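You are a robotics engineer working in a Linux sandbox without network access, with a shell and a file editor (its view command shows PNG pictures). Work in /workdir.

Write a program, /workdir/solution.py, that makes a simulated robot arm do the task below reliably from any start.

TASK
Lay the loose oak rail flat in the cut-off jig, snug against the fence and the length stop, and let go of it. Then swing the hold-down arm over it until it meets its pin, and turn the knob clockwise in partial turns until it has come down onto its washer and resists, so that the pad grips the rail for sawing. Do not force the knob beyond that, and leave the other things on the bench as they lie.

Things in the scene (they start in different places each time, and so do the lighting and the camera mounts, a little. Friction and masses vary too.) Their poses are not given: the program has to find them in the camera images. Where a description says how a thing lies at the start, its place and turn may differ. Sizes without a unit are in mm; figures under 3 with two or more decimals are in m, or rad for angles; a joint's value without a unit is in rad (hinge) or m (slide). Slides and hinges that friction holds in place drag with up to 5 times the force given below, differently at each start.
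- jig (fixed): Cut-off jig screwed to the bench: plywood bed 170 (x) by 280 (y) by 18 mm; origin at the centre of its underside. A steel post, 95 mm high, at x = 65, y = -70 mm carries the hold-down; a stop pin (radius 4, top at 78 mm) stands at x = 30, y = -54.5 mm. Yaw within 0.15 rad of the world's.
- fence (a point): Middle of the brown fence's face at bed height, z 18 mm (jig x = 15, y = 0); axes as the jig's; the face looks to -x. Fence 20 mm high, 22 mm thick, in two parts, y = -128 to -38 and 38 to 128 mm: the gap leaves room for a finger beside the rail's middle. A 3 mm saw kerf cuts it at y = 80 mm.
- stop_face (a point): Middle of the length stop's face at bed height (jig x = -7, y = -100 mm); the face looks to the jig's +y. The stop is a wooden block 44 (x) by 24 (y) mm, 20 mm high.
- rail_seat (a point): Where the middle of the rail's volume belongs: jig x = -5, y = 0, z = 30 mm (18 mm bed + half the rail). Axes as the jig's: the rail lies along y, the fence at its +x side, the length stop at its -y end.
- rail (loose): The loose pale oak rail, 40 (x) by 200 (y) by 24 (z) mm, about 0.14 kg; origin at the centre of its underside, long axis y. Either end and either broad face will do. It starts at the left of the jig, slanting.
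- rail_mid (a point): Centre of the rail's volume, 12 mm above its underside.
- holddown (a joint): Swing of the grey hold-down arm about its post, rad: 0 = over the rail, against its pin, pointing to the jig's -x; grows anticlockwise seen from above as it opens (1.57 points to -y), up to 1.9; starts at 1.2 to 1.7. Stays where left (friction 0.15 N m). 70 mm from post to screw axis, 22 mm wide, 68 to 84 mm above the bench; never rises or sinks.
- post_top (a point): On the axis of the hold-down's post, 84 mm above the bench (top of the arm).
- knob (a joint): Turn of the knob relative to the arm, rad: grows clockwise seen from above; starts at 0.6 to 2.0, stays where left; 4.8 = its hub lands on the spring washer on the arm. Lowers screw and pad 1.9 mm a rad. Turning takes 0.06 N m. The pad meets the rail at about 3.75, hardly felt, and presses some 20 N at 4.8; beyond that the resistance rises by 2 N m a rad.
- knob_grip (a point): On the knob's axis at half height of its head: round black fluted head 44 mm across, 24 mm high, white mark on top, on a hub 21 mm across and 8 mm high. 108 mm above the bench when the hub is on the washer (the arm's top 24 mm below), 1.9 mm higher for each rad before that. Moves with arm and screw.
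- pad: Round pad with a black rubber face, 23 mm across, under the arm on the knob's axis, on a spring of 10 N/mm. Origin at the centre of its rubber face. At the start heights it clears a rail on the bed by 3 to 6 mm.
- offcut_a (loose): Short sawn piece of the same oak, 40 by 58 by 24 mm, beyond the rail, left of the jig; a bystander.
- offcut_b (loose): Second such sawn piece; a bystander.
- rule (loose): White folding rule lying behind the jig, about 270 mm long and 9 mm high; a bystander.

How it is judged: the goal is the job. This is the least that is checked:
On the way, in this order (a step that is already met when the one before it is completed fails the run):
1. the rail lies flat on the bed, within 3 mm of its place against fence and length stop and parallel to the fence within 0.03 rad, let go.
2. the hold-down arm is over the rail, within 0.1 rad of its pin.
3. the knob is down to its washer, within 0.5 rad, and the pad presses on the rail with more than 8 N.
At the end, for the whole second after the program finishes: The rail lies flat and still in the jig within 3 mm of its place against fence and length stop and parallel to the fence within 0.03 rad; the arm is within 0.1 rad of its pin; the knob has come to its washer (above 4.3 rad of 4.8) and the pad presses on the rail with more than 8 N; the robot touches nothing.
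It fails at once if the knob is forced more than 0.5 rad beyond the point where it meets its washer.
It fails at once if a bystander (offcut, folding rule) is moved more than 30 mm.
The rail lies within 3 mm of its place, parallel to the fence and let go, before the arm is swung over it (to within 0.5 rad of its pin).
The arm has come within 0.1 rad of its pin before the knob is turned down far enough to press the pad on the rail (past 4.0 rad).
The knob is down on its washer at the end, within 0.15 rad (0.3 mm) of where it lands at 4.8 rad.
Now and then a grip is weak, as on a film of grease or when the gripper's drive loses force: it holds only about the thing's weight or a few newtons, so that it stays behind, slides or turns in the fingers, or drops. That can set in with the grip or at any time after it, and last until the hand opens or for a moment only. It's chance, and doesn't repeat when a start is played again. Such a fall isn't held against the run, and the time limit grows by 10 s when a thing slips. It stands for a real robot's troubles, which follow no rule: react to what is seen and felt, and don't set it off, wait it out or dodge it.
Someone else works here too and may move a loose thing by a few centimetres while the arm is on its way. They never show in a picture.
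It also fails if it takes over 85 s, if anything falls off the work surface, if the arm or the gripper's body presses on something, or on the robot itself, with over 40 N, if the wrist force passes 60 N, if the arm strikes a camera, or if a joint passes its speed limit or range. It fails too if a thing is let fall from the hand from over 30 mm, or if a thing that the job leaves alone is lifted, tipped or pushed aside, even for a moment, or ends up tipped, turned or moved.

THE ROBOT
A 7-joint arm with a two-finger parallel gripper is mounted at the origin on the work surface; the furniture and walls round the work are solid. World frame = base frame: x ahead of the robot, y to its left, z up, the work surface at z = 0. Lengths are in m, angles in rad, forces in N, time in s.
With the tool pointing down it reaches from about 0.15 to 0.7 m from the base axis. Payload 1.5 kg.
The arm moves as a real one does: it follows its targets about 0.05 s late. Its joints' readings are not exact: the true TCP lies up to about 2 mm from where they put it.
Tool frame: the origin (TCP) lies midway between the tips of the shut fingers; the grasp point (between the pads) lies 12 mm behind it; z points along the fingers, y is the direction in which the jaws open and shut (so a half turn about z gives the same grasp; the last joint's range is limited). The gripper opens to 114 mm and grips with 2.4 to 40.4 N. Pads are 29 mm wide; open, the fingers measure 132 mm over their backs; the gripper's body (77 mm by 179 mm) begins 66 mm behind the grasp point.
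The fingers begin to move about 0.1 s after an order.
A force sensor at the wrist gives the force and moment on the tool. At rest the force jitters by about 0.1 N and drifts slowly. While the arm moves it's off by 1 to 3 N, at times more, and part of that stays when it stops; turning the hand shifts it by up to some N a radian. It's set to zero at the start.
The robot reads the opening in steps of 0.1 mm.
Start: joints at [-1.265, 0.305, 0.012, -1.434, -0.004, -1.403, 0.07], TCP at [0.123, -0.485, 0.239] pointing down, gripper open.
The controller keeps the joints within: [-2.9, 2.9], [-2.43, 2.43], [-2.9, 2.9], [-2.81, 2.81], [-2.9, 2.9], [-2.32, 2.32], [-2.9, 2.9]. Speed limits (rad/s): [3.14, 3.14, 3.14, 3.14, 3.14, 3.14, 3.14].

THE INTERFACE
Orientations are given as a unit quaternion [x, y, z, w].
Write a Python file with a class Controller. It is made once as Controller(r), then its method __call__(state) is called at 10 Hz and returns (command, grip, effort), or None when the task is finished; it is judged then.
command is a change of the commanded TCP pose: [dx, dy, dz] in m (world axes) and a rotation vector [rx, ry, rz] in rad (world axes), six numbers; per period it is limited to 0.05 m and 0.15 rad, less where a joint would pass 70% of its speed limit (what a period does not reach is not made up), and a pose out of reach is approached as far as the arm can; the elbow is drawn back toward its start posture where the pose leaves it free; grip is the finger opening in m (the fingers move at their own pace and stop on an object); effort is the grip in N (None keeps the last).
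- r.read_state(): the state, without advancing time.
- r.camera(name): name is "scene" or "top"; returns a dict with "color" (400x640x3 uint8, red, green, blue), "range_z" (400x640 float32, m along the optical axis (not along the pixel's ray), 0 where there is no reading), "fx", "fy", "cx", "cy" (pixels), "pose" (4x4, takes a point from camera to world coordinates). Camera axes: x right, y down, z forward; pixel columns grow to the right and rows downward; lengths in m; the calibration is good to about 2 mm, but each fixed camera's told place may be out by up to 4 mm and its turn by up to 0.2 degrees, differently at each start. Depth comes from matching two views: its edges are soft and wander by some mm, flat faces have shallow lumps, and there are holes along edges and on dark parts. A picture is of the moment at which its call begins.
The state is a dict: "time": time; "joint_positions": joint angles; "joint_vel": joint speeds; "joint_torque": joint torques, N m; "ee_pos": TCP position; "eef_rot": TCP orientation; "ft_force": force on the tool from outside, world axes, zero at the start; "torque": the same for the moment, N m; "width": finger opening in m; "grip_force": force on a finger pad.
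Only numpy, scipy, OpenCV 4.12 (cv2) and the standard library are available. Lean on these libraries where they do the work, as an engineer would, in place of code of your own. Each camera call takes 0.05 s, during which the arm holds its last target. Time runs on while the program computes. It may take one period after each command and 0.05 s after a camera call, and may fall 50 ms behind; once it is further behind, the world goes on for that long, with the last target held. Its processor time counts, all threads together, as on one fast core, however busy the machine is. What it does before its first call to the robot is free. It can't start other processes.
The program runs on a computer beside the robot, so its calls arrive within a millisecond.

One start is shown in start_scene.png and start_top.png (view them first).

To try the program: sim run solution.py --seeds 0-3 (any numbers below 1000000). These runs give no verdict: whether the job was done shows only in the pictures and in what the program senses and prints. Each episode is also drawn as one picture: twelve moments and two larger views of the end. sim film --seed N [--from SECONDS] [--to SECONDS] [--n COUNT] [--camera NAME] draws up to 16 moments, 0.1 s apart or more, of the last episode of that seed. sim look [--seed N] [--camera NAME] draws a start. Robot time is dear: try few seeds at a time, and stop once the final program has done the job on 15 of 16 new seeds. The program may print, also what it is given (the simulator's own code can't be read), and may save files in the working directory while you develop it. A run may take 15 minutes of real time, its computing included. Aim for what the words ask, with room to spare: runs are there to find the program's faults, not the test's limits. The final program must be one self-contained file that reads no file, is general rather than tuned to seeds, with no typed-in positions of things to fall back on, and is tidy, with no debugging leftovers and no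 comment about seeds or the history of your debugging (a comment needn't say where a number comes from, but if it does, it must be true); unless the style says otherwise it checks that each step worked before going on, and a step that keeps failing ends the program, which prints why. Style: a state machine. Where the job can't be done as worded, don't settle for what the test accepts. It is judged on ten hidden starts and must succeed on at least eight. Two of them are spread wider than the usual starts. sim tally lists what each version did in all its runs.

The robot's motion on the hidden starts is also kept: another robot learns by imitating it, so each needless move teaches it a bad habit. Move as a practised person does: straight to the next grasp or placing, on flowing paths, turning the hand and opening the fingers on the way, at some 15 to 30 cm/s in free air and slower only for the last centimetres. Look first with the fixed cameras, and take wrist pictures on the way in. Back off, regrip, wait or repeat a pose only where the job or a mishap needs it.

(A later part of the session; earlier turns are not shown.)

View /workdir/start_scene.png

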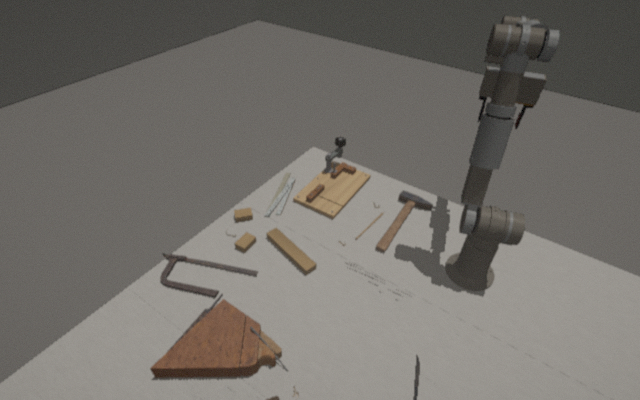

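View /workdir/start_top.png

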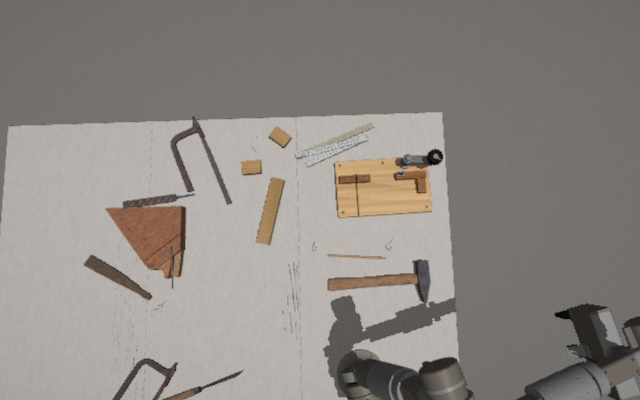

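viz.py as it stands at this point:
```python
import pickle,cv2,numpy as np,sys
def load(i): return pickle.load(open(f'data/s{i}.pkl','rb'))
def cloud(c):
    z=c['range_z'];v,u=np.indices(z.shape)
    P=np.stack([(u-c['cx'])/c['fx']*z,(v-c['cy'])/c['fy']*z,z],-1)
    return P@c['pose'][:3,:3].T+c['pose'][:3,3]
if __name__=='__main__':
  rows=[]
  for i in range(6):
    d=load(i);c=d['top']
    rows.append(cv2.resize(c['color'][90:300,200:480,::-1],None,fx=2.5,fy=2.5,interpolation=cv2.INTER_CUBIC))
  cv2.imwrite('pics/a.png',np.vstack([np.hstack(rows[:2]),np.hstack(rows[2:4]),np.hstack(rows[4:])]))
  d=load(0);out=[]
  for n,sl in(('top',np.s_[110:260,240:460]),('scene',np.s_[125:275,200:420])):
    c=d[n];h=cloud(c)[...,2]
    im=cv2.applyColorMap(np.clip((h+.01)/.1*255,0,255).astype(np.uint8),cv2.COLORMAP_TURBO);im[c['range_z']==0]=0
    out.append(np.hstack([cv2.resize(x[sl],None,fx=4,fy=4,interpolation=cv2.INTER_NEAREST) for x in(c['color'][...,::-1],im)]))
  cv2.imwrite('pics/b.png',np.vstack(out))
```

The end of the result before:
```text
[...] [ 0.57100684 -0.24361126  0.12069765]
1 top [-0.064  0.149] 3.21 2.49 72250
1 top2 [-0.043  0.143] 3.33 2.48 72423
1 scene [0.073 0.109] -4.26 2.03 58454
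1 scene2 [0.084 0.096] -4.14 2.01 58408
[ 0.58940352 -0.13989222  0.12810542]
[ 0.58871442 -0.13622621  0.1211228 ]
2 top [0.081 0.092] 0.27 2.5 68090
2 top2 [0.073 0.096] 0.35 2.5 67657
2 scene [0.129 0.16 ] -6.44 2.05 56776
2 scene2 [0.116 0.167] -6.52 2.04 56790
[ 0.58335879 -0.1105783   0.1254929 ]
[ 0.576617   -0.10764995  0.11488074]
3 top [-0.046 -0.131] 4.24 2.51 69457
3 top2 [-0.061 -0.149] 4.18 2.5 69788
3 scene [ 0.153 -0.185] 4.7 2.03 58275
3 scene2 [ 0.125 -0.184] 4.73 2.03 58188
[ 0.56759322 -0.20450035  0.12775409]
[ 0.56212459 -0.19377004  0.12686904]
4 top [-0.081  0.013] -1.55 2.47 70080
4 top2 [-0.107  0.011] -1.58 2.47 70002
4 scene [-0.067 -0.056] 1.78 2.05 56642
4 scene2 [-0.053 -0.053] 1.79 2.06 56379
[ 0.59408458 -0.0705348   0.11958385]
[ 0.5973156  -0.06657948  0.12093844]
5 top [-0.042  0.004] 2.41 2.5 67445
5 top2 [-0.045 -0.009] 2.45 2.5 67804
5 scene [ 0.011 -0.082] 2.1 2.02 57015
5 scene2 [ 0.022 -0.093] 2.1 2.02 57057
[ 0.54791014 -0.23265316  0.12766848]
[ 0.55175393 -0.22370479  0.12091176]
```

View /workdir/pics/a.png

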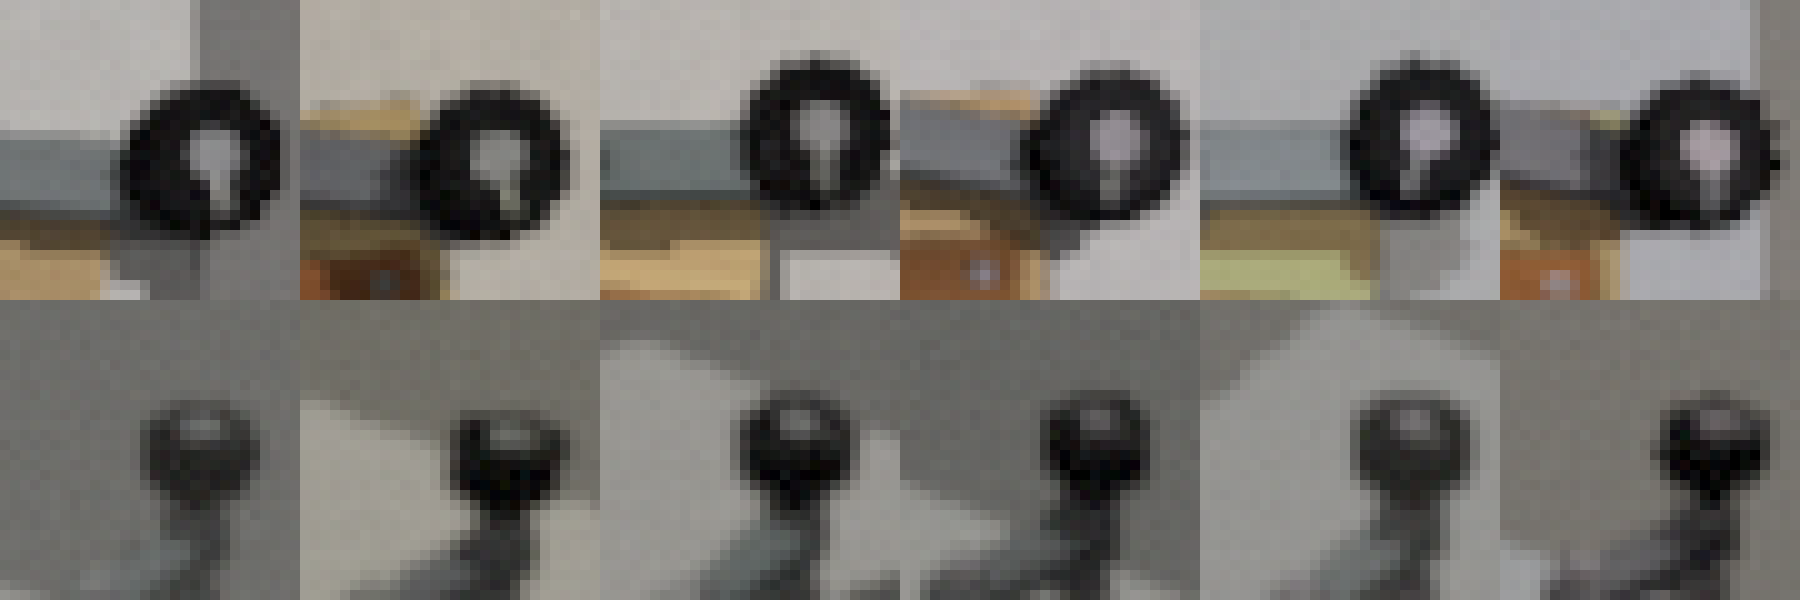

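```bash
cd /workdir; cat > part_a.py <<'E'
"""Seat the oak rail in the cut-off jig, swing the hold-down over it and tighten the knob.

The fixed cameras give the poses of jig, rail and knob; the last millimetres against
fence, length stop, pin and washer are felt with the wrist sensor.
"""
from dataclasses import dataclass

import cv2
import numpy as np
from scipy.ndimage import gaussian_filter1d, map_coordinates
from scipy.optimize import least_squares
from scipy.spatial.transform import Rotation
from scipy.special import expit

cv2.setNumThreads(1)

# Geometry in m. Boxes are (low corner, high corner) in the frame of their thing.
BED = np.array([[-0.085, -0.140, 0.0], [0.085, 0.140, 0.018]])
FENCES_AND_STOP = np.array([[[0.015, 0.038, 0.018], [0.037, 0.128, 0.038]],
                            [[0.015, -0.128, 0.018], [0.037, -0.038, 0.038]],
                            [[-0.029, -0.124, 0.018], [0.015, -0.100, 0.038]]])
RAIL = np.array([[-0.100, -0.020, -0.012], [0.100, 0.020, 0.012]])  # long axis x
RAIL_WIDTH, RAIL_HEIGHT = 0.040, 0.024
SEAT = np.array([-0.005, 0.0, 0.030])
POST = np.array([0.065, -0.070, 0.0])
ARM_LENGTH = 0.070
KNOB_WIDTH, KNOB_HEIGHT, KNOB_Z = 0.044, 0.024, 0.108
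SCREW_LEAD = 0.0019          # m per rad
WASHER_ANGLE = 4.8
PAD_TO_TIP = 0.012           # the grasp point lies this far behind the TCP
REACH = 0.80                 # things are searched for within this distance of the base
CELL = 0.004                 # height map resolution


def wrap(angle, period=2 * np.pi):
    return (angle + period / 2) % period - period / 2


def turn(pose):
    """Rotation matrix of a pose (x, y, z, yaw, pitch)."""
    cy, sy, cp, sp = np.cos(pose[3]), np.sin(pose[3]), np.cos(pose[4]), np.sin(pose[4])
    return np.array([[cy * cp, -sy, cy * sp], [sy * cp, cy, sy * sp], [-sp, 0.0, cp]])


def to_world(pose, points):
    return np.asarray(points) @ turn(pose).T + pose[:3]


def to_local(pose, points):
    return (np.asarray(points) - pose[:3]) @ turn(pose)


def corners(box):
    return np.array([[x, y, z] for x in box[:, 0] for y in box[:, 1] for z in box[:, 2]])


def knob_height(angle):
    return KNOB_Z + SCREW_LEAD * (WASHER_ANGLE - angle)


def knob_place(jig, swing, z):
    """World position on the knob's axis for a swing angle of the hold-down."""
    return to_world(jig, POST + [-ARM_LENGTH * np.cos(swing), -ARM_LENGTH * np.sin(swing), z])


def swing_of(jig, point):
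    x, y, _ = POST - to_local(jig, point)
    return np.arctan2(y, x)


# ------------------------------------------------------------------ perception

class View:
    """One colour and depth picture, with the camera's pose as corrected so far."""

    def __init__(self, shot, pose=None):
        self.color, self.depth = shot["color"], shot["range_z"]
        self.focal = np.array([shot["fx"], shot["fy"]])
        self.centre = np.array([shot["cx"], shot["cy"]])
        self.pose = np.array(shot["pose"] if pose is None else pose, float)

    @property
    def eye(self):
        return self.pose[:3, 3]

    def project(self, points):
        p = (points - self.eye) @ self.pose[:3, :3]
        return p[..., :2] / p[..., 2:] * self.focal + self.centre

    def rays(self, pixels):
        """World directions through the pixels, of unit length along the optical axis."""
        return ((pixels - self.centre) / self.focal) @ self.pose[:3, :2].T + self.pose[:3, 2]

    def cloud(self, pixels):
        """The pixels that have a reading, and their world points."""
        depth = self.depth[pixels[:, 1], pixels[:, 0]]
        pixels, depth = pixels[depth > 0], depth[depth > 0]
        return pixels, self.eye + self.rays(pixels) * depth[:, None]

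    def pixels_round(self, points, margin):
        """Pixels within a margin (in pixels) of the outline of some world points."""
        mask = np.zeros(self.depth.shape, np.uint8)
        hull = cv2.convexHull(np.round(self.project(points)).astype(np.int32))
        cv2.fillConvexPoly(mask, hull, 1)
        cv2.polylines(mask, [hull], True, 1, 2 * margin + 1)
        found = cv2.findNonZero(mask)
        return np.zeros((0, 2), int) if found is None else found.reshape(-1, 2)

    def clear_of(self, pixels, blocked):
        """Which of the pixels lie neither on nor next to a blocked one."""
        mask = np.zeros(self.depth.shape, np.uint8)
        mask[pixels[blocked, 1], pixels[blocked, 0]] = 1
        return cv2.dilate(mask, np.ones((5, 5), np.uint8))[pixels[:, 1], pixels[:, 0]] == 0

    def level(self):
        """Correct the camera's tilt and height so that the bench comes out at z = 0."""
        rows, cols = self.depth.shape
        _, p = self.cloud(np.mgrid[0:cols:3, 0:rows:3].reshape(2, -1).T)
        p = p[(np.abs(p[:, 2]) < 0.02) & (np.hypot(p[:, 0], p[:, 1]) < REACH)]
        design = np.c_[p[:, :2] - self.eye[:2], np.ones(len(p))]
        keep = np.ones(len(p), bool)
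        for tolerance in (0.008, 0.006, 0.005, 0.005):
            plane = np.linalg.lstsq(design[keep], p[keep, 2], rcond=None)[0]
            keep = np.abs(p[:, 2] - design @ plane) < tolerance
        tilt = Rotation.from_rotvec([-plane[1], plane[0], 0.0]).as_matrix()
        self.pose[:3, :3] = tilt @ self.pose[:3, :3]
        self.pose[2, 3] -= plane[2]

    def outside(self, pixels, pose, box):
        """Signed distance (in pixels) of the pixels from the outline of a box."""
        hull = cv2.convexHull(self.project(to_world(pose, corners(box))).astype(np.float32))
        hull = hull[:, 0].astype(float)
        normal = (np.roll(hull, -1, axis=0) - hull)[:, ::-1] * [1, -1]
        normal /= np.linalg.norm(normal, axis=1)[:, None] + 1e-9
        return (normal @ pixels.T - (normal * hull).sum(1)[:, None]).max(0)

    def render(self, pixels, rays, pose, boxes, behind):
        """Expected depth of boxes in front of a background, with the camera's soft edges."""
        eye = to_local(pose, self.eye)
        inverse = 1.0 / (turn(pose).T @ rays.T + 1e-12)
        for box in boxes:
            low, high = (box - eye)[:, :, None] * inverse
            entry = np.minimum(np.minimum(low, high).max(0), behind)
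            behind = behind + expit(-self.outside(pixels, pose, box) / 0.7) * (entry - behind)
        return behind

    def background(self, pixels, rays, jig):
        """Expected depth of the bench and the empty jig."""
        return self.render(pixels, rays, jig, [BED, *FENCES_AND_STOP], -self.eye[2] / rays[:, 2])


def fit(residual, start, free):
    """Robust least squares over the free entries of a pose."""
    scale = np.array([0.001, 0.001, 0.001, 0.01, 0.01])[free]

    def pose_of(step):
        pose = start.copy()
        pose[free] += step * scale
        return pose

    def jacobian(step):
        here = residual(pose_of(step))
        return np.column_stack([(residual(pose_of(step + 0.1 * e)) - here) / 0.1
                                for e in np.eye(len(free))])

    zero = np.zeros(len(free))
    return pose_of(least_squares(lambda step: residual(pose_of(step)), zero, jacobian,
                                 loss="soft_l1", x_scale=5.0, ftol=1e-3, max_nfev=10).x)


def match_outline(points, heights, half_size, height, yaws):
    """Poses and scores, best first, at which a raised rectangle matches a height map."""
    low = points[:, :2].min(0)
    cells = np.round((points[:, :2] - low) / CELL).astype(int)
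    radius = int((np.hypot(*half_size) + 0.02) / CELL)
    cols, rows = cells.max(0) + 1
    index = cells[:, 1] * cols + cells[:, 0]
    votes = np.bincount(index, np.clip(4 * heights / height - 2, -1, 1), rows * cols)
    count = np.bincount(index, minlength=rows * cols)
    votes, count = (cv2.GaussianBlur(a.reshape(rows, cols).astype(np.float32), (3, 3), 0)
                    for a in (votes, count))
    raised = votes / np.maximum(count, 0.2)
    y, x = np.mgrid[-radius:radius + 1, -radius:radius + 1] * CELL
    found = []
    for yaw in yaws:
        along = np.abs(x * np.cos(yaw) + y * np.sin(yaw)) - half_size[0]
        across = np.abs(y * np.cos(yaw) - x * np.sin(yaw)) - half_size[1]
        inside = np.maximum(along, across) < 0
        ends = (along >= 0) & (along < 0.018) & (across < 0)
        sides = (across >= 0) & (across < 0.018) & (along < 0)
        kernel = 0.5 * inside / inside.sum() - 0.2 * ends / ends.sum() - 0.3 * sides / sides.sum()
        scores = cv2.filter2D(raised, -1, kernel.astype(np.float32),
                              borderType=cv2.BORDER_CONSTANT)
        _, score, _, cell = cv2.minMaxLoc(scores)
        found.append((score, np.r_[low + np.array(cell) * CELL, 0.0, yaw, 0.0]))
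    return sorted(found, key=lambda item: -item[0])


def bench_points(view):
    """Points on and just above the bench within the arm's reach."""
    area = corners(np.array([[0.1, -REACH, 0.0], [REACH, REACH, 0.0]]))
    rows, cols = view.depth.shape
    _, p = view.cloud(np.mgrid[0:cols, 0:rows].reshape(2, -1).T)
    return p[(p[:, 0] > 0.1) & (np.hypot(p[:, 0], p[:, 1]) < REACH) & (np.abs(p[:, 2]) < 0.06)]


def refine_jig(view, jig):
    """Fit the bed's outline to the edge between wood colour and bench."""
    pixels, points = view.cloud(view.pixels_round(to_world(jig, corners(BED)), 8))
    distance = view.outside(pixels, jig, BED)
    rgb = view.color[pixels[:, 1], pixels[:, 0]].astype(float)
    warmth = (rgb[:, 0] + rgb[:, 1] - 2 * rgb[:, 2]) / (rgb.sum(1) + 10)
    bench, wood = np.median(warmth[distance > 4]), np.median(warmth[distance < -4])
    wooden = np.clip((warmth - bench) / (wood - bench), 0, 1)
    rim = view.clear_of(pixels, points[:, 2] > 0.05) & (distance > -5)
    pixels, wooden = pixels[rim], wooden[rim]
    for softness in (1.2, 0.4):
        jig = fit(lambda pose: 5 * (expit(-view.outside(pixels, pose, BED) / softness) - wooden),
                  jig, [0, 1, 3])
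    return jig


def fit_rail(views, guess, jig, free):
    """Refine a rail pose on the depth pictures; also the share of the rail that bears it out."""
    data = []
    for view in views:
        pixels, points = view.cloud(view.pixels_round(to_world(guess, corners(RAIL)), 7))
        clear = view.clear_of(pixels, to_local(guess, points)[:, 2] > 0.04)
        pixels = pixels[clear]
        rays = view.rays(pixels)
        data.append((view, pixels, rays, view.background(pixels, rays, jig),
                     view.depth[pixels[:, 1], pixels[:, 0]]))
    if sum(len(d[1]) for d in data) < 200:
        return guess, 0.0

    def residual(pose):
        return np.concatenate([view.render(pixels, rays, pose, [RAIL], behind) - depth
                               for view, pixels, rays, behind, depth in data]) / 0.004

    rail = fit(residual, guess, free)
    covered = np.concatenate([view.outside(pixels, rail, RAIL) < -1 for view, pixels, *_ in data])
    if covered.sum() < 120:
        return rail, 0.0
    return rail, np.mean(np.abs(residual(rail)[covered]) < 2)


def find_knob(view, jig):
    """Middle of the knob's head and its turn on the arm, from the cap and the white mark."""
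    grey = cv2.cvtColor(view.color, cv2.COLOR_RGB2GRAY).astype(float)
    top = knob_height(WASHER_ANGLE / 3) + KNOB_HEIGHT / 2

    def brightness(centres, radii):
        bearing = np.arange(72) * np.pi / 36
        ring = np.c_[np.cos(bearing), np.sin(bearing), 0 * bearing]
        pixels = view.project(centres[:, None, None] + np.array(radii)[:, None, None] * ring)
        return map_coordinates(grey, [pixels[..., 1], pixels[..., 0]], order=1).mean(1)

    def best_cap(centres):
        rim = np.sort(brightness(centres, [0.011, 0.014, 0.017]), axis=1)[:, :58].mean(1)
        cap = brightness(centres, [0.004, 0.007]).mean(1)
        contrast = (cap - rim) / (cap + rim + 20)
        return centres[contrast.argmax()], contrast.max()

    centre, _ = best_cap(np.array([knob_place(jig, a, top) for a in np.arange(-0.1, 2.0, 0.03)]))
    for step in (0.0015, 0.0004):
        centre, contrast = best_cap(centre + step * np.mgrid[-3:4, -3:4, 0:1].reshape(3, -1).T)
    if contrast < 0.15:
        return None
    profile = gaussian_filter1d(brightness(centre[None], [0.012, 0.014, 0.016])[0], 2, mode="wrap")
    angle = (jig[3] + np.pi + swing_of(jig, centre) - profile.argmax() * np.pi / 36) % (2 * np.pi)
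    return centre, angle
E
cat > t2.py <<'E'
import time,glob
from part_a import *
from viz import load
np.set_printoptions(precision=4,suppress=True,linewidth=150)
ims=[]
for i in range(6):
  d=load(i)
  for sfx in('','2'):
    t=time.time()
    T,S=View(d['top'+sfx]),View(d['scene'+sfx]);T.level();S.level();t1=time.time()
    p=bench_points(T)
    sc,j=match_outline(p,p[:,2],BED[1,:2],.018,np.arange(-.3,.31,.05))[0];t2=time.time()
    jt,js=refine_jig(T,j),refine_jig(S,j);t3=time.time()
    l=to_local(jt,p);q=p[(np.abs(l[:,:2])>BED[1,:2]+.005).any(1)]
    F=match_outline(q,q[:,2],RAIL[1,:2],.024,np.arange(0,np.pi,.1));t4=time.time()
    sr,r=F[0];r[2]=.012
    oth=[s for s,x in F if np.linalg.norm(x[:2]-r[:2])>.05][:1]
    rt,qt=fit_rail([T],r,jt,[0,1,2,3,4]);t5=time.time();rs,qs=fit_rail([S],r,js,[0,1,2,3,4])
    k,a=find_knob(T,jt);t6=time.time()
    print(i,'jig',round(sc,2),jt,'s-t',(js-jt)[[0,1,3]],'rail',round(sr,2),oth,rt,'s-t',rs-rt,round(qt,2),round(qs,2))
    print('    knob',k,'r',np.linalg.norm((to_local(jt,k)-POST)[:2]).round(4),swing_of(jt,k).round(3),round(a,2),np.diff([t,t1,t2,t3,t4,t5,t6]))
  row=[]
  for V,J,R,sl in((T,jt,rt,(110,220)),(S,js,rs,(115,190))):
    im=cv2.resize(V.color[sl[0]:sl[0]+170,sl[1]:sl[1]+240,::-1],None,fx=4,fy=4,interpolation=cv2.INTER_CUBIC)
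    for pose,b in[(J,BED),(R,RAIL)]+[(J,b) for b in FENCES_AND_STOP]:
        h=cv2.convexHull(((V.project(to_world(pose,corners(b)))-sl[::-1]+.5)*4-.5).round().astype(np.int32));cv2.polylines(im,[h],True,(255,0,0),1)
    row.append(im)
  ims.append(np.hstack(row))
cv2.imwrite('pics/a.png',np.vstack([ims[1],ims[4]]))
E
OMP_NUM_THREADS=1 python3 t2.py
```

View /workdir/pics/a.png

```text
0 jig 0.8 [ 0.5359 -0.1048  0.     -0.1448  0.    ] s-t [-0.004  -0.0068  0.0039] rail 0.8 [0.5489262342453003] [ 0.4343  0.2469  0.0111  2.9662 -0.0189] s-t [-0.0069 -0.0043  0.0009 -0.0056  0.0344] 0.99 0.99
    knob [ 0.5834 -0.2534  0.1261] r 0.0703 1.62 1.3 [0.0083 0.077  0.0226 0.1179 0.0144 0.0165]
0 jig 0.8 [ 0.537  -0.1044  0.     -0.1447  0.    ] s-t [-0.0051 -0.0072  0.0044] rail 0.8 [0.5402390360832214] [ 0.4356  0.248   0.012   2.9736 -0.0236] s-t [-0.0085 -0.005   0.0003 -0.0051  0.0392] 0.99 1.0
    knob [ 0.5842 -0.253   0.1261] r 0.0704 1.616 1.3 [0.0067 0.0754 0.022  0.1169 0.0091 0.0154]
1 jig 0.8 [ 0.5254 -0.0121  0.      0.1348  0.    ] s-t [ 0.0049 -0.0048  0.0061] rail 0.78 [0.5225070118904114] [ 0.4736  0.3117  0.011   2.585  -0.014 ] s-t [ 0.0042 -0.0031  0.0007  0.011   0.0164] 0.96 0.98
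    knob [ 0.5867 -0.1411  0.1261] r 0.0695 1.255 1.04 [0.0078 0.068  0.0211 0.1147 0.0103 0.0127]
1 jig 0.8 [ 0.5256 -0.0114  0.      0.1348  0.    ] s-t [ 0.0042 -0.0051  0.0054] rail 0.81 [0.5052801966667175] [ 0.4745  0.3117  0.011   2.593  -0.0142] s-t [ 0.0036 -0.0042  0.0009 -0.0086  0.0134] 0.96 0.97
    knob [ 0.5869 -0.1408  0.1261] r 0.0699 1.256 1.13 [0.006  0.0636 0.0182 0.1183 0.0084 0.0105]
2 jig 0.78 [ 0.5289  0.0287  0.     -0.1195  0.    ] s-t [-0.0007  0.0009  0.0028] rail 0.81 [0.5010189414024353] [ 0.4789  0.298   0.0109  2.4883 -0.0241] s-t [-0.0022  0.0018  0.0004  0.0059  0.0346] 0.98 0.99
    knob [ 0.5828 -0.1182  0.1261] r 0.0696 1.658 1.54 [0.0065 0.0632 0.0187 0.106  0.008  0.0143]
2 jig 0.77 [ 0.5296  0.0291  0.     -0.1194  0.    ] s-t [-0.0011  0.0007  0.0023] rail 0.81 [0.5071113705635071] [ 0.4789  0.2983  0.0113  2.4843 -0.027 ] s-t [-0.0022  0.0022 -0.0002  0.0079  0.0405] 0.97 0.99
    knob [ 0.5836 -0.1177  0.1261] r 0.0696 1.658 1.54 [0.0069 0.0657 0.0211 0.1176 0.0081 0.0124]
3 jig 0.79 [ 0.5166 -0.0684  0.      0.0288  0.    ] s-t [-0.0002  0.0018  0.0094] rail 0.8 [0.5139535069465637] [ 0.3596  0.2563  0.0123  2.8385 -0.0117] s-t [-0.0019  0.0027 -0.0005  0.0007  0.0101] 0.99 0.99
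    knob [ 0.5682 -0.2042  0.1261] r 0.0695 1.318 1.43 [0.0065 0.0623 0.0163 0.1104 0.01   0.0111]
3 jig 0.78 [ 0.5172 -0.0672  0.      0.0285  0.    ] s-t [-0.0008  0.0005  0.0079] rail 0.8 [0.5216392874717712] [ 0.3595  0.2576  0.0127  2.8316 -0.0025] s-t [-0.001   0.0008 -0.0013 -0.0054  0.0003] 0.99 0.98
    knob [ 0.5688 -0.2031  0.1261] r 0.0695 1.318 1.43 [0.0064 0.0676 0.0214 0.1189 0.0124 0.0133]
4 jig 0.77 [ 0.5437  0.0712  0.     -0.1284  0.    ] s-t [ 0.0042 -0.0015  0.0108] rail 0.81 [0.511646568775177] [0.3537 0.2978 0.0121 2.7251 0.0092] s-t [ 0.0015 -0.0014 -0.0015  0.0044 -0.0257] 0.97 0.99
    knob [ 0.5967 -0.0757  0.1261] r 0.0692 1.664 1.88 [0.0073 0.0681 0.0194 0.1131 0.0084 0.0116]
4 jig 0.77 [ 0.5442  0.0709  0.     -0.1283  0.    ] s-t [ 0.004  -0.0008  0.0115] rail 0.82 [0.4993484318256378] [0.3529 0.2979 0.011  2.7196 0.0058] s-t [ 0.0024 -0.0008  0.0009  0.005  -0.0137] 0.99 0.98
    knob [ 0.5973 -0.076   0.1261] r 0.0692 1.664 1.88 [0.0066 0.0678 0.0199 0.1163 0.0086 0.0113]
5 jig 0.78 [ 0.505  -0.0925  0.     -0.0624  0.    ] s-t [ 0.007  -0.001   0.0079] rail 0.8 [0.5396717190742493] [ 0.4604  0.237   0.0115  2.1837 -0.006 ] s-t [0.0033 0.0009 0.001  0.0184 0.011 ] 0.96 0.99
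    knob [ 0.5473 -0.234   0.1261] r 0.07 1.37 1.22 [0.0068 0.0726 0.0206 0.1127 0.0098 0.0124]
5 jig 0.78 [ 0.5059 -0.0916  0.     -0.0623  0.    ] s-t [ 0.006  -0.002   0.0093] rail 0.81 [0.5343340635299683] [0.4619 0.238  0.0114 2.1952 0.0032] s-t [ 0.0022 -0.0012  0.0013  0.0138  0.001 ] 0.97 0.98
    knob [ 0.5482 -0.2331  0.1261] r 0.07 1.37 1.22 [0.0069 0.0601 0.0196 0.1142 0.0073 0.0106]
```

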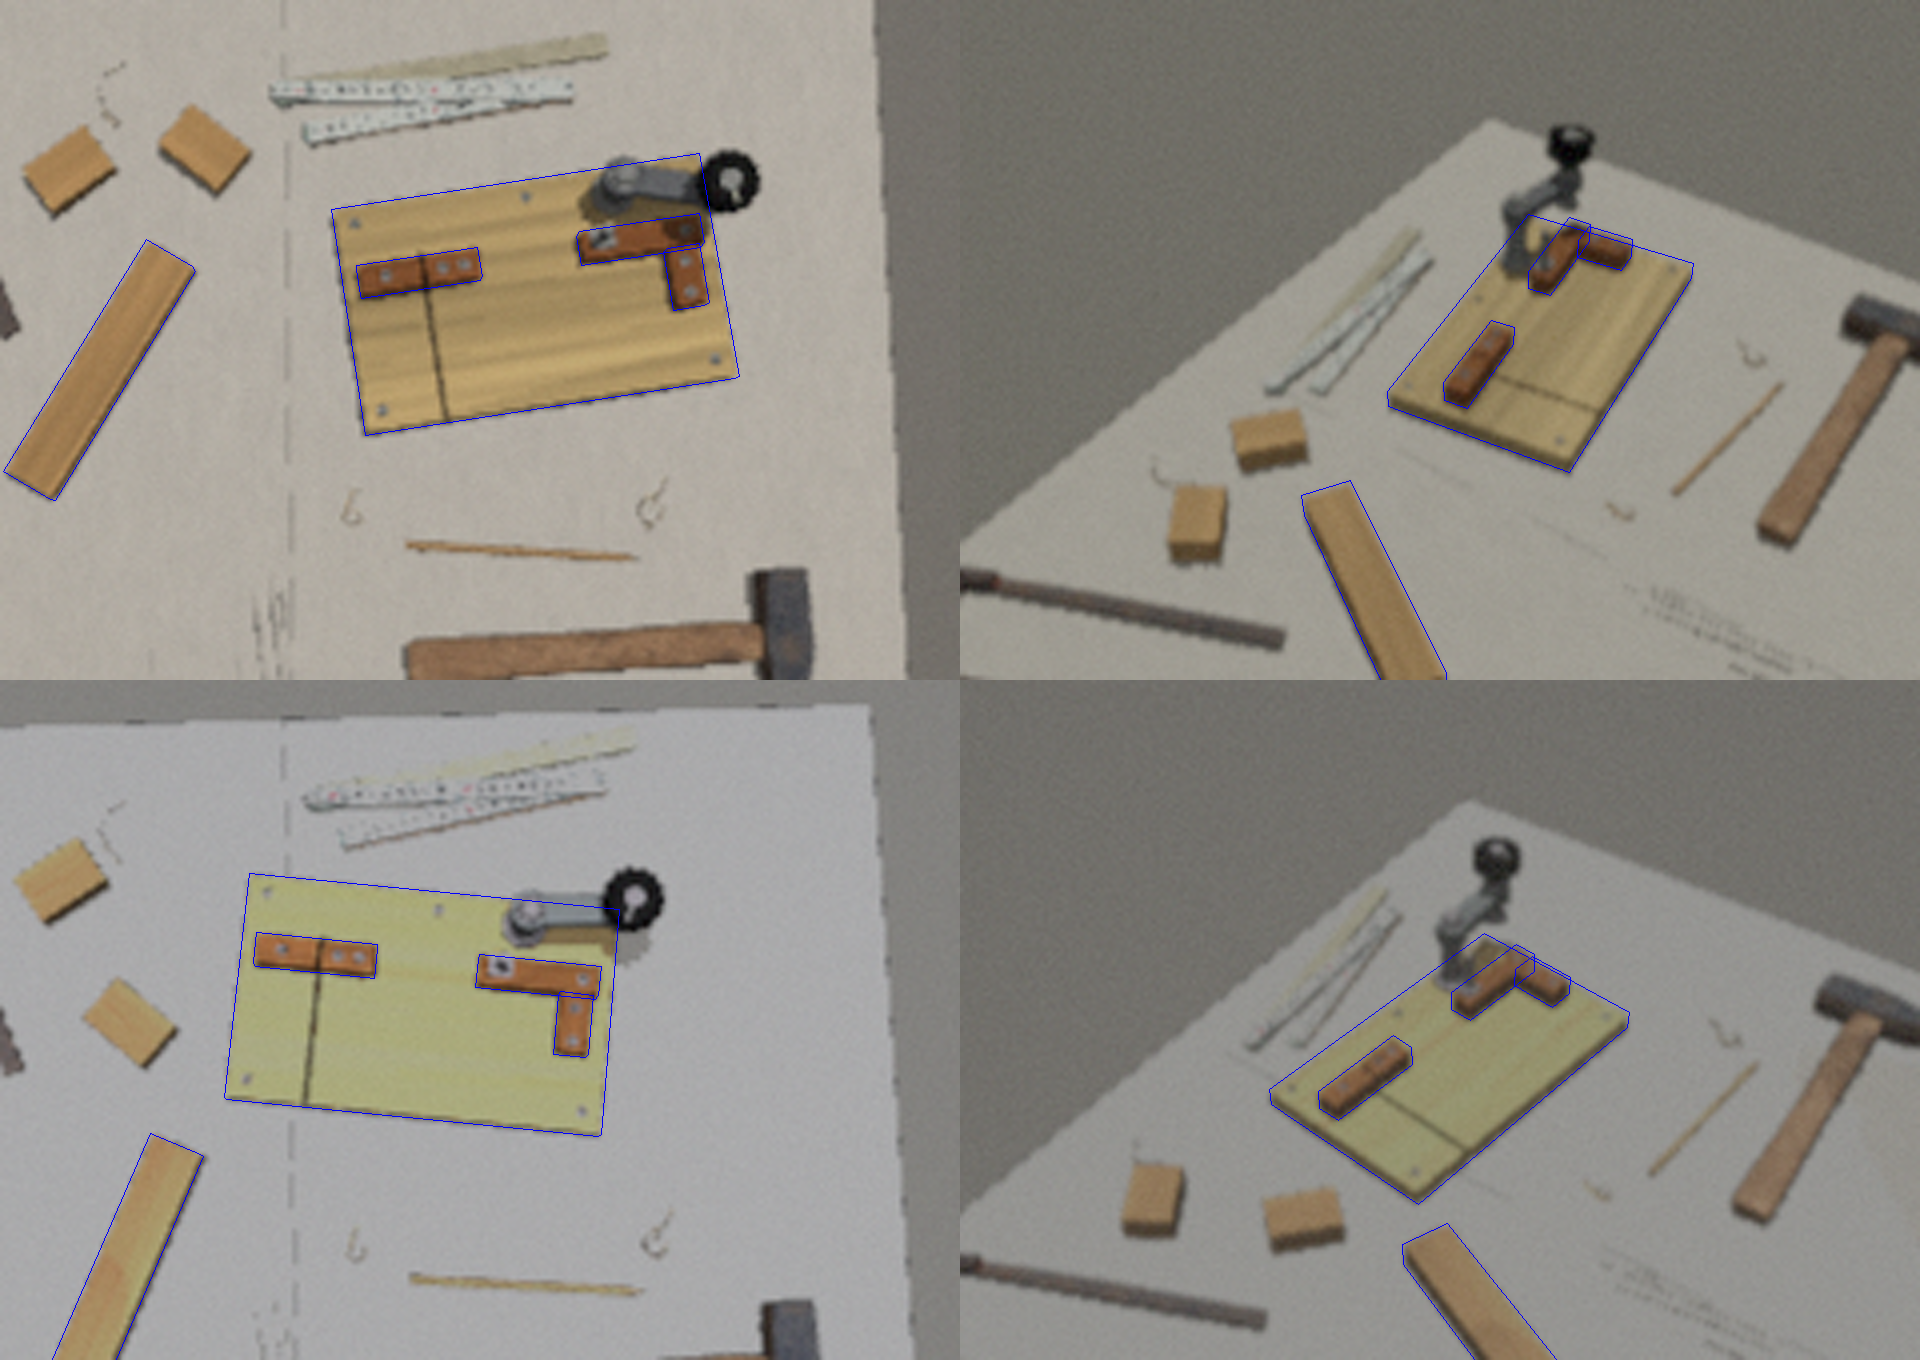

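```bash
cd /workdir; python3 - <<'E'
s=open('part_a.py').read()
s=s.replace('''    area = corners(np.array([[0.1, -REACH, 0.0], [REACH, REACH, 0.0]]))
''','')
s=s.replace("from dataclasses import dataclass\n\n","")
s=s.replace('''def refine_jig(view, jig):''','''def refine_jig(view, jig, free):''')
s=s.replace('''    rim = view.clear_of(pixels, points[:, 2] > 0.05) & (distance > -5)
''','''    by_post = np.linalg.norm((to_local(jig, points) - POST)[:, :2], axis=1) < 0.04
    rim = view.clear_of(pixels, by_post | (points[:, 2] > 0.05)) & (distance > -5)
''').replace("jig, [0, 1, 3])","jig, free)")
open('part_a.py','w').write(s)
E
cat > part_b.py <<'E'


# ---------------------------------------------------------------------- motion

PERIOD = 0.1
LEVER = np.array([1.0, 1.0, 1.0, 0.2, 0.2])   # path length per m and per rad
TOOL_DOWN = np.diag([1.0, -1.0, -1.0])
CRUISE, ACCELERATION = 0.27, 0.7
WRIST_LIMIT = 2.65


def plan(waypoints, blend, start_speed=0.0, end_speed=0.0):
    """Hand poses, one per period, along straight legs joined by rounded corners."""
    w = np.array(waypoints) * LEVER
    line = [w[0]]
    for before, corner, after, radius in zip(w, w[1:], w[2:], blend):
        legs = [line[-1] - corner, after - corner]
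        enter, leave = (corner + leg * min(share, radius / (np.linalg.norm(leg) + 1e-9))
                        for leg, share in zip(legs, (1.0, 0.8)))
        line += [corner + (1 - t) ** 2 * (enter - corner) + t ** 2 * (leave - corner)
                 for t in np.linspace(0, 1, 20)]
    line = np.array(line + [w[-1]])
    along = np.r_[0, np.cumsum(np.linalg.norm(np.diff(line, axis=0), axis=1) + 1e-9)]
    s, ds = np.linspace(0, along[-1], int(along[-1] / 0.002) + 4, retstep=True)
    line = np.column_stack([np.interp(s, along, column) for column in line.T])
    bend = np.linalg.norm(np.gradient(np.gradient(line, ds, axis=0), ds, axis=0), axis=1)
    limit = np.minimum(CRUISE, np.sqrt(1.5 * ACCELERATION / (bend + 1e-6)))
    limit = np.minimum(limit, 0.05 + 3.5 * (s[-1] - s))
    limit[0], limit[-1] = start_speed, end_speed
    speed = np.sqrt((limit ** 2 + 2 * ACCELERATION * np.abs(s[:, None] - s)).min(1))
    times = np.r_[0, np.cumsum(2 * ds / (speed[1:] + speed[:-1]))]
    ticks = np.linspace(0, times[-1], int(np.ceil(times[-1] / PERIOD)) + 1)[1:]
    return np.column_stack([np.interp(ticks, times, column) for column in line.T]) / LEVER


def raised(pose, z):
    return np.r_[pose[:2], z, pose[3:]]


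class Failure(Exception):
    """The job cannot go on."""


# --------------------------------------------------------------- state machine

RAIL_OPENING, KNOB_OPENING = 0.075, 0.064
RAIL_EFFORT, KNOB_EFFORT = 35.0, 30.0
RAIL_ABOVE_TIP = 0.008       # the rail's middle is held this far above the TCP
SEAT_GAP = 0.009             # clearance from fence and stop when the rail comes down
MAX_TRIES = 4


class Controller:
    """Each state is a generator that yields once per period and returns the next state."""

    def __init__(self, r):
        self.robot = r
        self.now = r.read_state()
        tool = Rotation.from_quat(self.now["eef_rot"])
        x_axis = tool.as_matrix()[:, 0]
        self.target = np.r_[self.now["ee_pos"], np.arctan2(x_axis[1], x_axis[0]), 0.0]
        self.sent = (self.target[:3].copy(), tool)
        self.speed = 0.0
        self.opening, self.effort = self.now["width"], RAIL_EFFORT
        self.force_zero = np.zeros(3)
        self.tries = {}
        self.cameras = {}
        self.jig = self.rail = self.held = self.knob = self.knob_angle = None
        self.state = self.survey
        self.steps = self.state()

    def __call__(self, state):
        self.now = state
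        while self.state is not None:
            try:
                return self.order(next(self.steps))
            except StopIteration as finished:
                self.state = finished.value
                self.steps = self.state() if self.state else None
            except Failure as failure:
                print(f"stopped in {self.state.__name__}: {failure}")
                self.state = None
        return None

    # ---- helpers

    def order(self, pose):
        """The command that takes the commanded TCP pose to the given one."""
        position, tool = pose[:3].copy(), Rotation.from_matrix(turn(pose) @ TOOL_DOWN)
        command = np.r_[position - self.sent[0], (tool * self.sent[1].inv()).as_rotvec()]
        self.speed = np.linalg.norm((pose - self.target) * LEVER) / PERIOD
        self.target, self.sent = pose.copy(), (position, tool)
        return command, self.opening, self.effort

    @property
    def hand(self):
        """Measured pose of the hand."""
        x, y, z = Rotation.from_quat(self.now["eef_rot"]).as_matrix()[:, 0]
        yaw = self.target[3] + wrap(np.arctan2(y, x) - self.target[3])
        return np.r_[self.now["ee_pos"], yaw, -np.arcsin(z)]

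    @property
    def force(self):
        return self.now["ft_force"] - self.force_zero

    def tare(self):
        self.force_zero = np.array(self.now["ft_force"])

    def wrist_at(self, position, yaw):
        """Estimated angle of the last joint with the hand at a position and yaw."""
        here = self.hand
        azimuth = np.arctan2(position[1], position[0]) - np.arctan2(here[1], here[0])
        return self.now["joint_positions"][6] + azimuth - (yaw - here[3])

    def look(self, name):
        return View(self.robot.camera(name), self.cameras.get(name))

    def retry(self, step, why, next_state):
        self.tries[step] = self.tries.get(step, 0) + 1
        if self.tries[step] >= MAX_TRIES:
            raise Failure(f"{step} keeps failing: {why}")
        print(f"{self.now['time']:.1f} s, {step}: {why}")
        return next_state

    def route(self, waypoints, blend=(), end_speed=0.0):
        return plan([self.target, *waypoints], blend, self.speed, end_speed)

    def close_on(self, width, effort):
        """Shut the fingers; true if they stop on something of about that width."""
        self.opening, self.effort = 0.0, effort
        for _ in range(20):
            before = self.now["width"]
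            yield self.target
            if self.now["grip_force"] > 1.0 and abs(self.now["width"] - before) < 0.0005:
                break
        return abs(self.now["width"] - width) < 0.005

    def let_go(self, opening):
        """Open the fingers and wait until they are off what they held."""
        free = min(self.now["width"] + 0.006, opening - 0.002)
        self.opening = opening
        for _ in range(10):
            yield self.target
            if self.now["width"] > free:
                break

    def search_rail(self, views, near=None):
        """The rail's pose wherever it rests (or close to a point), or None."""
        points = np.concatenate([bench_points(view) for view in views])
        if near is not None:
            points = points[np.linalg.norm(points[:, :2] - near[:2], axis=1) < 0.21]
        local = to_local(self.jig, points)
        ground = np.zeros(len(points))
        for box in (BED, *FENCES_AND_STOP):
            ground[((local > box[0]) & (local < box[1]))[:, :2].all(1)] = box[1, 2]
        score, guess = match_outline(points, points[:, 2] - ground, RAIL[1, :2], RAIL_HEIGHT,
                                     np.arange(0, np.pi, 0.12))[0]
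        if score < 0.5:
            return None
        guess[2] = RAIL_HEIGHT / 2
        rail, support = fit_rail(views, guess, self.jig, [0, 1, 2, 3, 4])
        return rail if support > 0.8 else None

    def seat_pose(self):
        return np.r_[to_world(self.jig, SEAT), self.jig[3] - np.pi / 2, 0.0]

    # ---- states

    def survey(self):
        top, scene = self.look("top"), self.look("scene")
        top.level()
        scene.level()
        points = bench_points(top)
        score, jig = match_outline(points, points[:, 2], BED[1, :2], BED[1, 2],
                                   np.arange(-0.3, 0.31, 0.1))[0]
        jig = refine_jig(top, jig, [0, 1, 3])
        apart = refine_jig(scene, jig, [0, 1])[:3] - jig[:3]
        jig[:3] += 0.3 * apart
        top.pose[:3, 3] += 0.3 * apart
        scene.pose[:3, 3] -= 0.7 * apart
        self.jig = jig
        self.cameras = {"top": top.pose, "scene": scene.pose}
        self.knob, self.knob_angle = find_knob(top, jig)
        self.rail = self.search_rail([top])
        self.rail[2], self.rail[4] = RAIL_HEIGHT / 2, 0
        return self.reach_rail
        yield

    def reach_rail(self):
        rail = self.rail.copy()
        rail[3] = self.seat_pose()[3] + 0.3 + wrap(rail[3] - self.seat_pose()[3] - 0.3, np.pi)
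        grasp = np.r_[to_world(rail, [0, 0, -RAIL_ABOVE_TIP]), rail[3:]]
        self.opening = RAIL_OPENING
        for pose in self.route([raised(grasp, 0.14), grasp], [0.09]):
            yield pose
        ok = yield from self.close_on(RAIL_WIDTH, RAIL_EFFORT)
        print('gripped', ok)
        return self.carry

    def carry(self):
        seat = self.seat_pose()
        above = np.r_[to_world(self.jig, SEAT + [-SEAT_GAP, SEAT_GAP, 0.004 - RAIL_ABOVE_TIP]), seat[3:]]
        near = np.r_[to_world(self.jig, SEAT + [-0.025, 0.025, 0.035]), seat[3:]]
        for pose in self.route([raised(self.target, 0.06), near, above], [0.03, 0.04]):
            yield pose
        yield self.target
        return self.seat

    def seat(self):
        self.tare()
        axes = turn(self.jig)
        for d in ([1, 0, 0], [0, -1, 0], [0, 0, -1]):
            d = axes @ d
            for _ in range(40):
                if -self.force @ d > 4:
                    break
                yield self.target + np.r_[d * 0.0006, 0, 0]
            for _ in range(3):
                yield self.target
            print(to_local(self.jig, self.hand[:3]) - SEAT, self.force)
        yield from self.let_go(0.06)
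        return self.reach_knob

    def reach_knob(self):
        swing = swing_of(self.jig, self.knob)
        z = knob_height(self.knob_angle) - PAD_TO_TIP + 0.003
        yaw = self.jig[3] + swing
        grasp = np.r_[self.knob[:2], z, yaw, 0]
        self.opening = KNOB_OPENING
        for pose in self.route([raised(self.target, 0.16), raised(grasp, 0.16), grasp], [0.04, 0.025]):
            yield pose
        yield self.target
        self.tare()
        ok = yield from self.close_on(KNOB_WIDTH, KNOB_EFFORT)
        print('gripped', ok)
        offset = self.target[:3] - knob_place(self.jig, swing, z)
        for i in range(80):
            swing -= min(0.02 * (i + 1), 0.07, 0.008 + 0.4 * max(swing - 0.06, 0))
            radial = turn(self.jig) @ [-np.cos(swing), -np.sin(swing), 0]
            tangent = np.cross([0, 0, 1], radial)
            offset += 0.00003 * (radial * (self.force @ radial) + [0, 0, self.force[2]])
            yield np.r_[knob_place(self.jig, swing, z) + offset, self.jig[3] + swing, 0]
            if swing < 0.1 and self.force @ tangent > 14 or swing < -0.1:
                break
        print('swing', swing, offset)
        for _ in range(3):
            yield self.target
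        for stroke in range(2):
            for i in range(60):
                step = 0.1 if self.knob_angle < 4.2 else 0.03
                self.knob_angle += step
                yield self.target + np.r_[0.00003 * self.force + [0, 0, -SCREW_LEAD * step], -step, 0]
                if self.now['torque'][2] > 0.55 or self.knob_angle > 5.0 or (stroke == 0 and i >= 19):
                    break
            for _ in range(3):
                yield self.target
            print('knob', self.knob_angle)
            yield from self.let_go(KNOB_OPENING)
            if stroke == 0:
                yield from self.route([self.target + [0, 0, 0, 1.6, 0]])
                self.tare()
                yield from self.close_on(KNOB_WIDTH, KNOB_EFFORT)
        yield from self.route([raised(self.target, 0.18)])
        return None
E
cat > dev_tail.py <<'E'

import pickle as _p, time as _t
np.set_printoptions(precision=4,suppress=True,linewidth=170)
_Base=Controller
class _R:
    def __init__(s,r): s.r=r; s.shots=[]
    def read_state(s): return s.r.read_state()
    def camera(s,n):
        c=s.r.camera(n); s.shots.append((n,s.r.read_state(),c)); return c
class Controller(_Base):
    def __init__(s,r):
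        s.log=[]; super().__init__(_R(r))
    def __call__(s,st):
        t=_t.process_time()
        out=super().__call__(st)
        s.log.append(dict(st,name=s.state.__name__ if s.state else 'end',target=s.target.copy(),hand=s.hand,zero=s.force_zero.copy(),cpu=_t.process_time()-t,ka=s.knob_angle))
        if out is None or len(s.log)%100==0:
            s.fn=getattr(s,'fn','/workdir/data/log_%d.pkl'%(_t.time()*1e3%1e8))
            _p.dump(dict(log=s.log,jig=s.jig,cams=s.cameras,shots=s.robot.shots if out is None else []),open(s.fn,'wb'))
        if out is None: print(s.fn)
        return out
E
cat > show.py <<'E'
import pickle,sys,numpy as np
from part_a import *
np.set_printoptions(precision=1,suppress=True,linewidth=200,floatmode='fixed',sign=' ')
d=pickle.load(open(sys.argv[1],'rb'));j=d['jig'];R=turn(j)
a,b=(float(x) for x in sys.argv[2:4]) if len(sys.argv)>2 else (0,99)
f=lambda v,p=1,w=6:' '.join(f'{x:{w}.{p}f}' for x in v)
for l in d['log']:
  if a<=l['time']<=b: print(f"{l['time']:5.2f} {l['name'][:8]:8} h",f(to_local(j,l['hand'][:3])*1e3),f"{l['hand'][3]-j[3]:6.3f} |t",f(to_local(j,l['target'][:3])*1e3),f"{l['target'][3]-j[3]:6.3f} |F",f((l['ft_force']-l['zero'])@R,1,5),'|M',f(l['torque']@R,2,5),f"w{l['width']*1e3:5.1f} g{l['grip_force']:4.1f} q7 {l['joint_positions'][6]:.2f} k{l['ka'] or 0:.2f} c{l['cpu']*1e3:.0f}")
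E
cat part_a.py part_b.py dev_tail.py > dev.py; sim run dev.py --seeds 0; python3 show.py $(ls -t data/log*|head -1) 4; ls pics
```

```text
seed 0: ran (32.12 s, 0.23 s of it while the program computed)
  peaks (forces smoothed over 0.04 s; joint_speed as a share of its limit): {'wrist_N': 11.81, 'joint_speed': 0.75}
  printed:
    gripped True
    [-0.0025  0.0086 -0.0049] [-6.0748  0.9337  1.7828]
    [-0.0025  0.003  -0.0066] [-8.5319  5.6865  3.7824]
    [-0.0025  0.003  -0.0073] [-8.7855  5.8386  6.2403]
    gripped True
    swing -0.10290429211963778 [ 0.0017  0.0002 -0.0014]
    knob 3.303004569318543
    knob 4.5630045693185455
    /workdir/data/log_13927037.pkl
seed 0 drawn, picture: /workdir/pics/film_7_0.png
1 run
a.png
b.png
film_7_0.png
Traceback (most recent call last):
  File "/workdir/show.py", line 5, in <module>
    a,b=(float(x) for x in sys.argv[2:4]) if len(sys.argv)>2 else (0,99)
    ^^^
ValueError: not enough values to unpack (expected 2, got 1)
```

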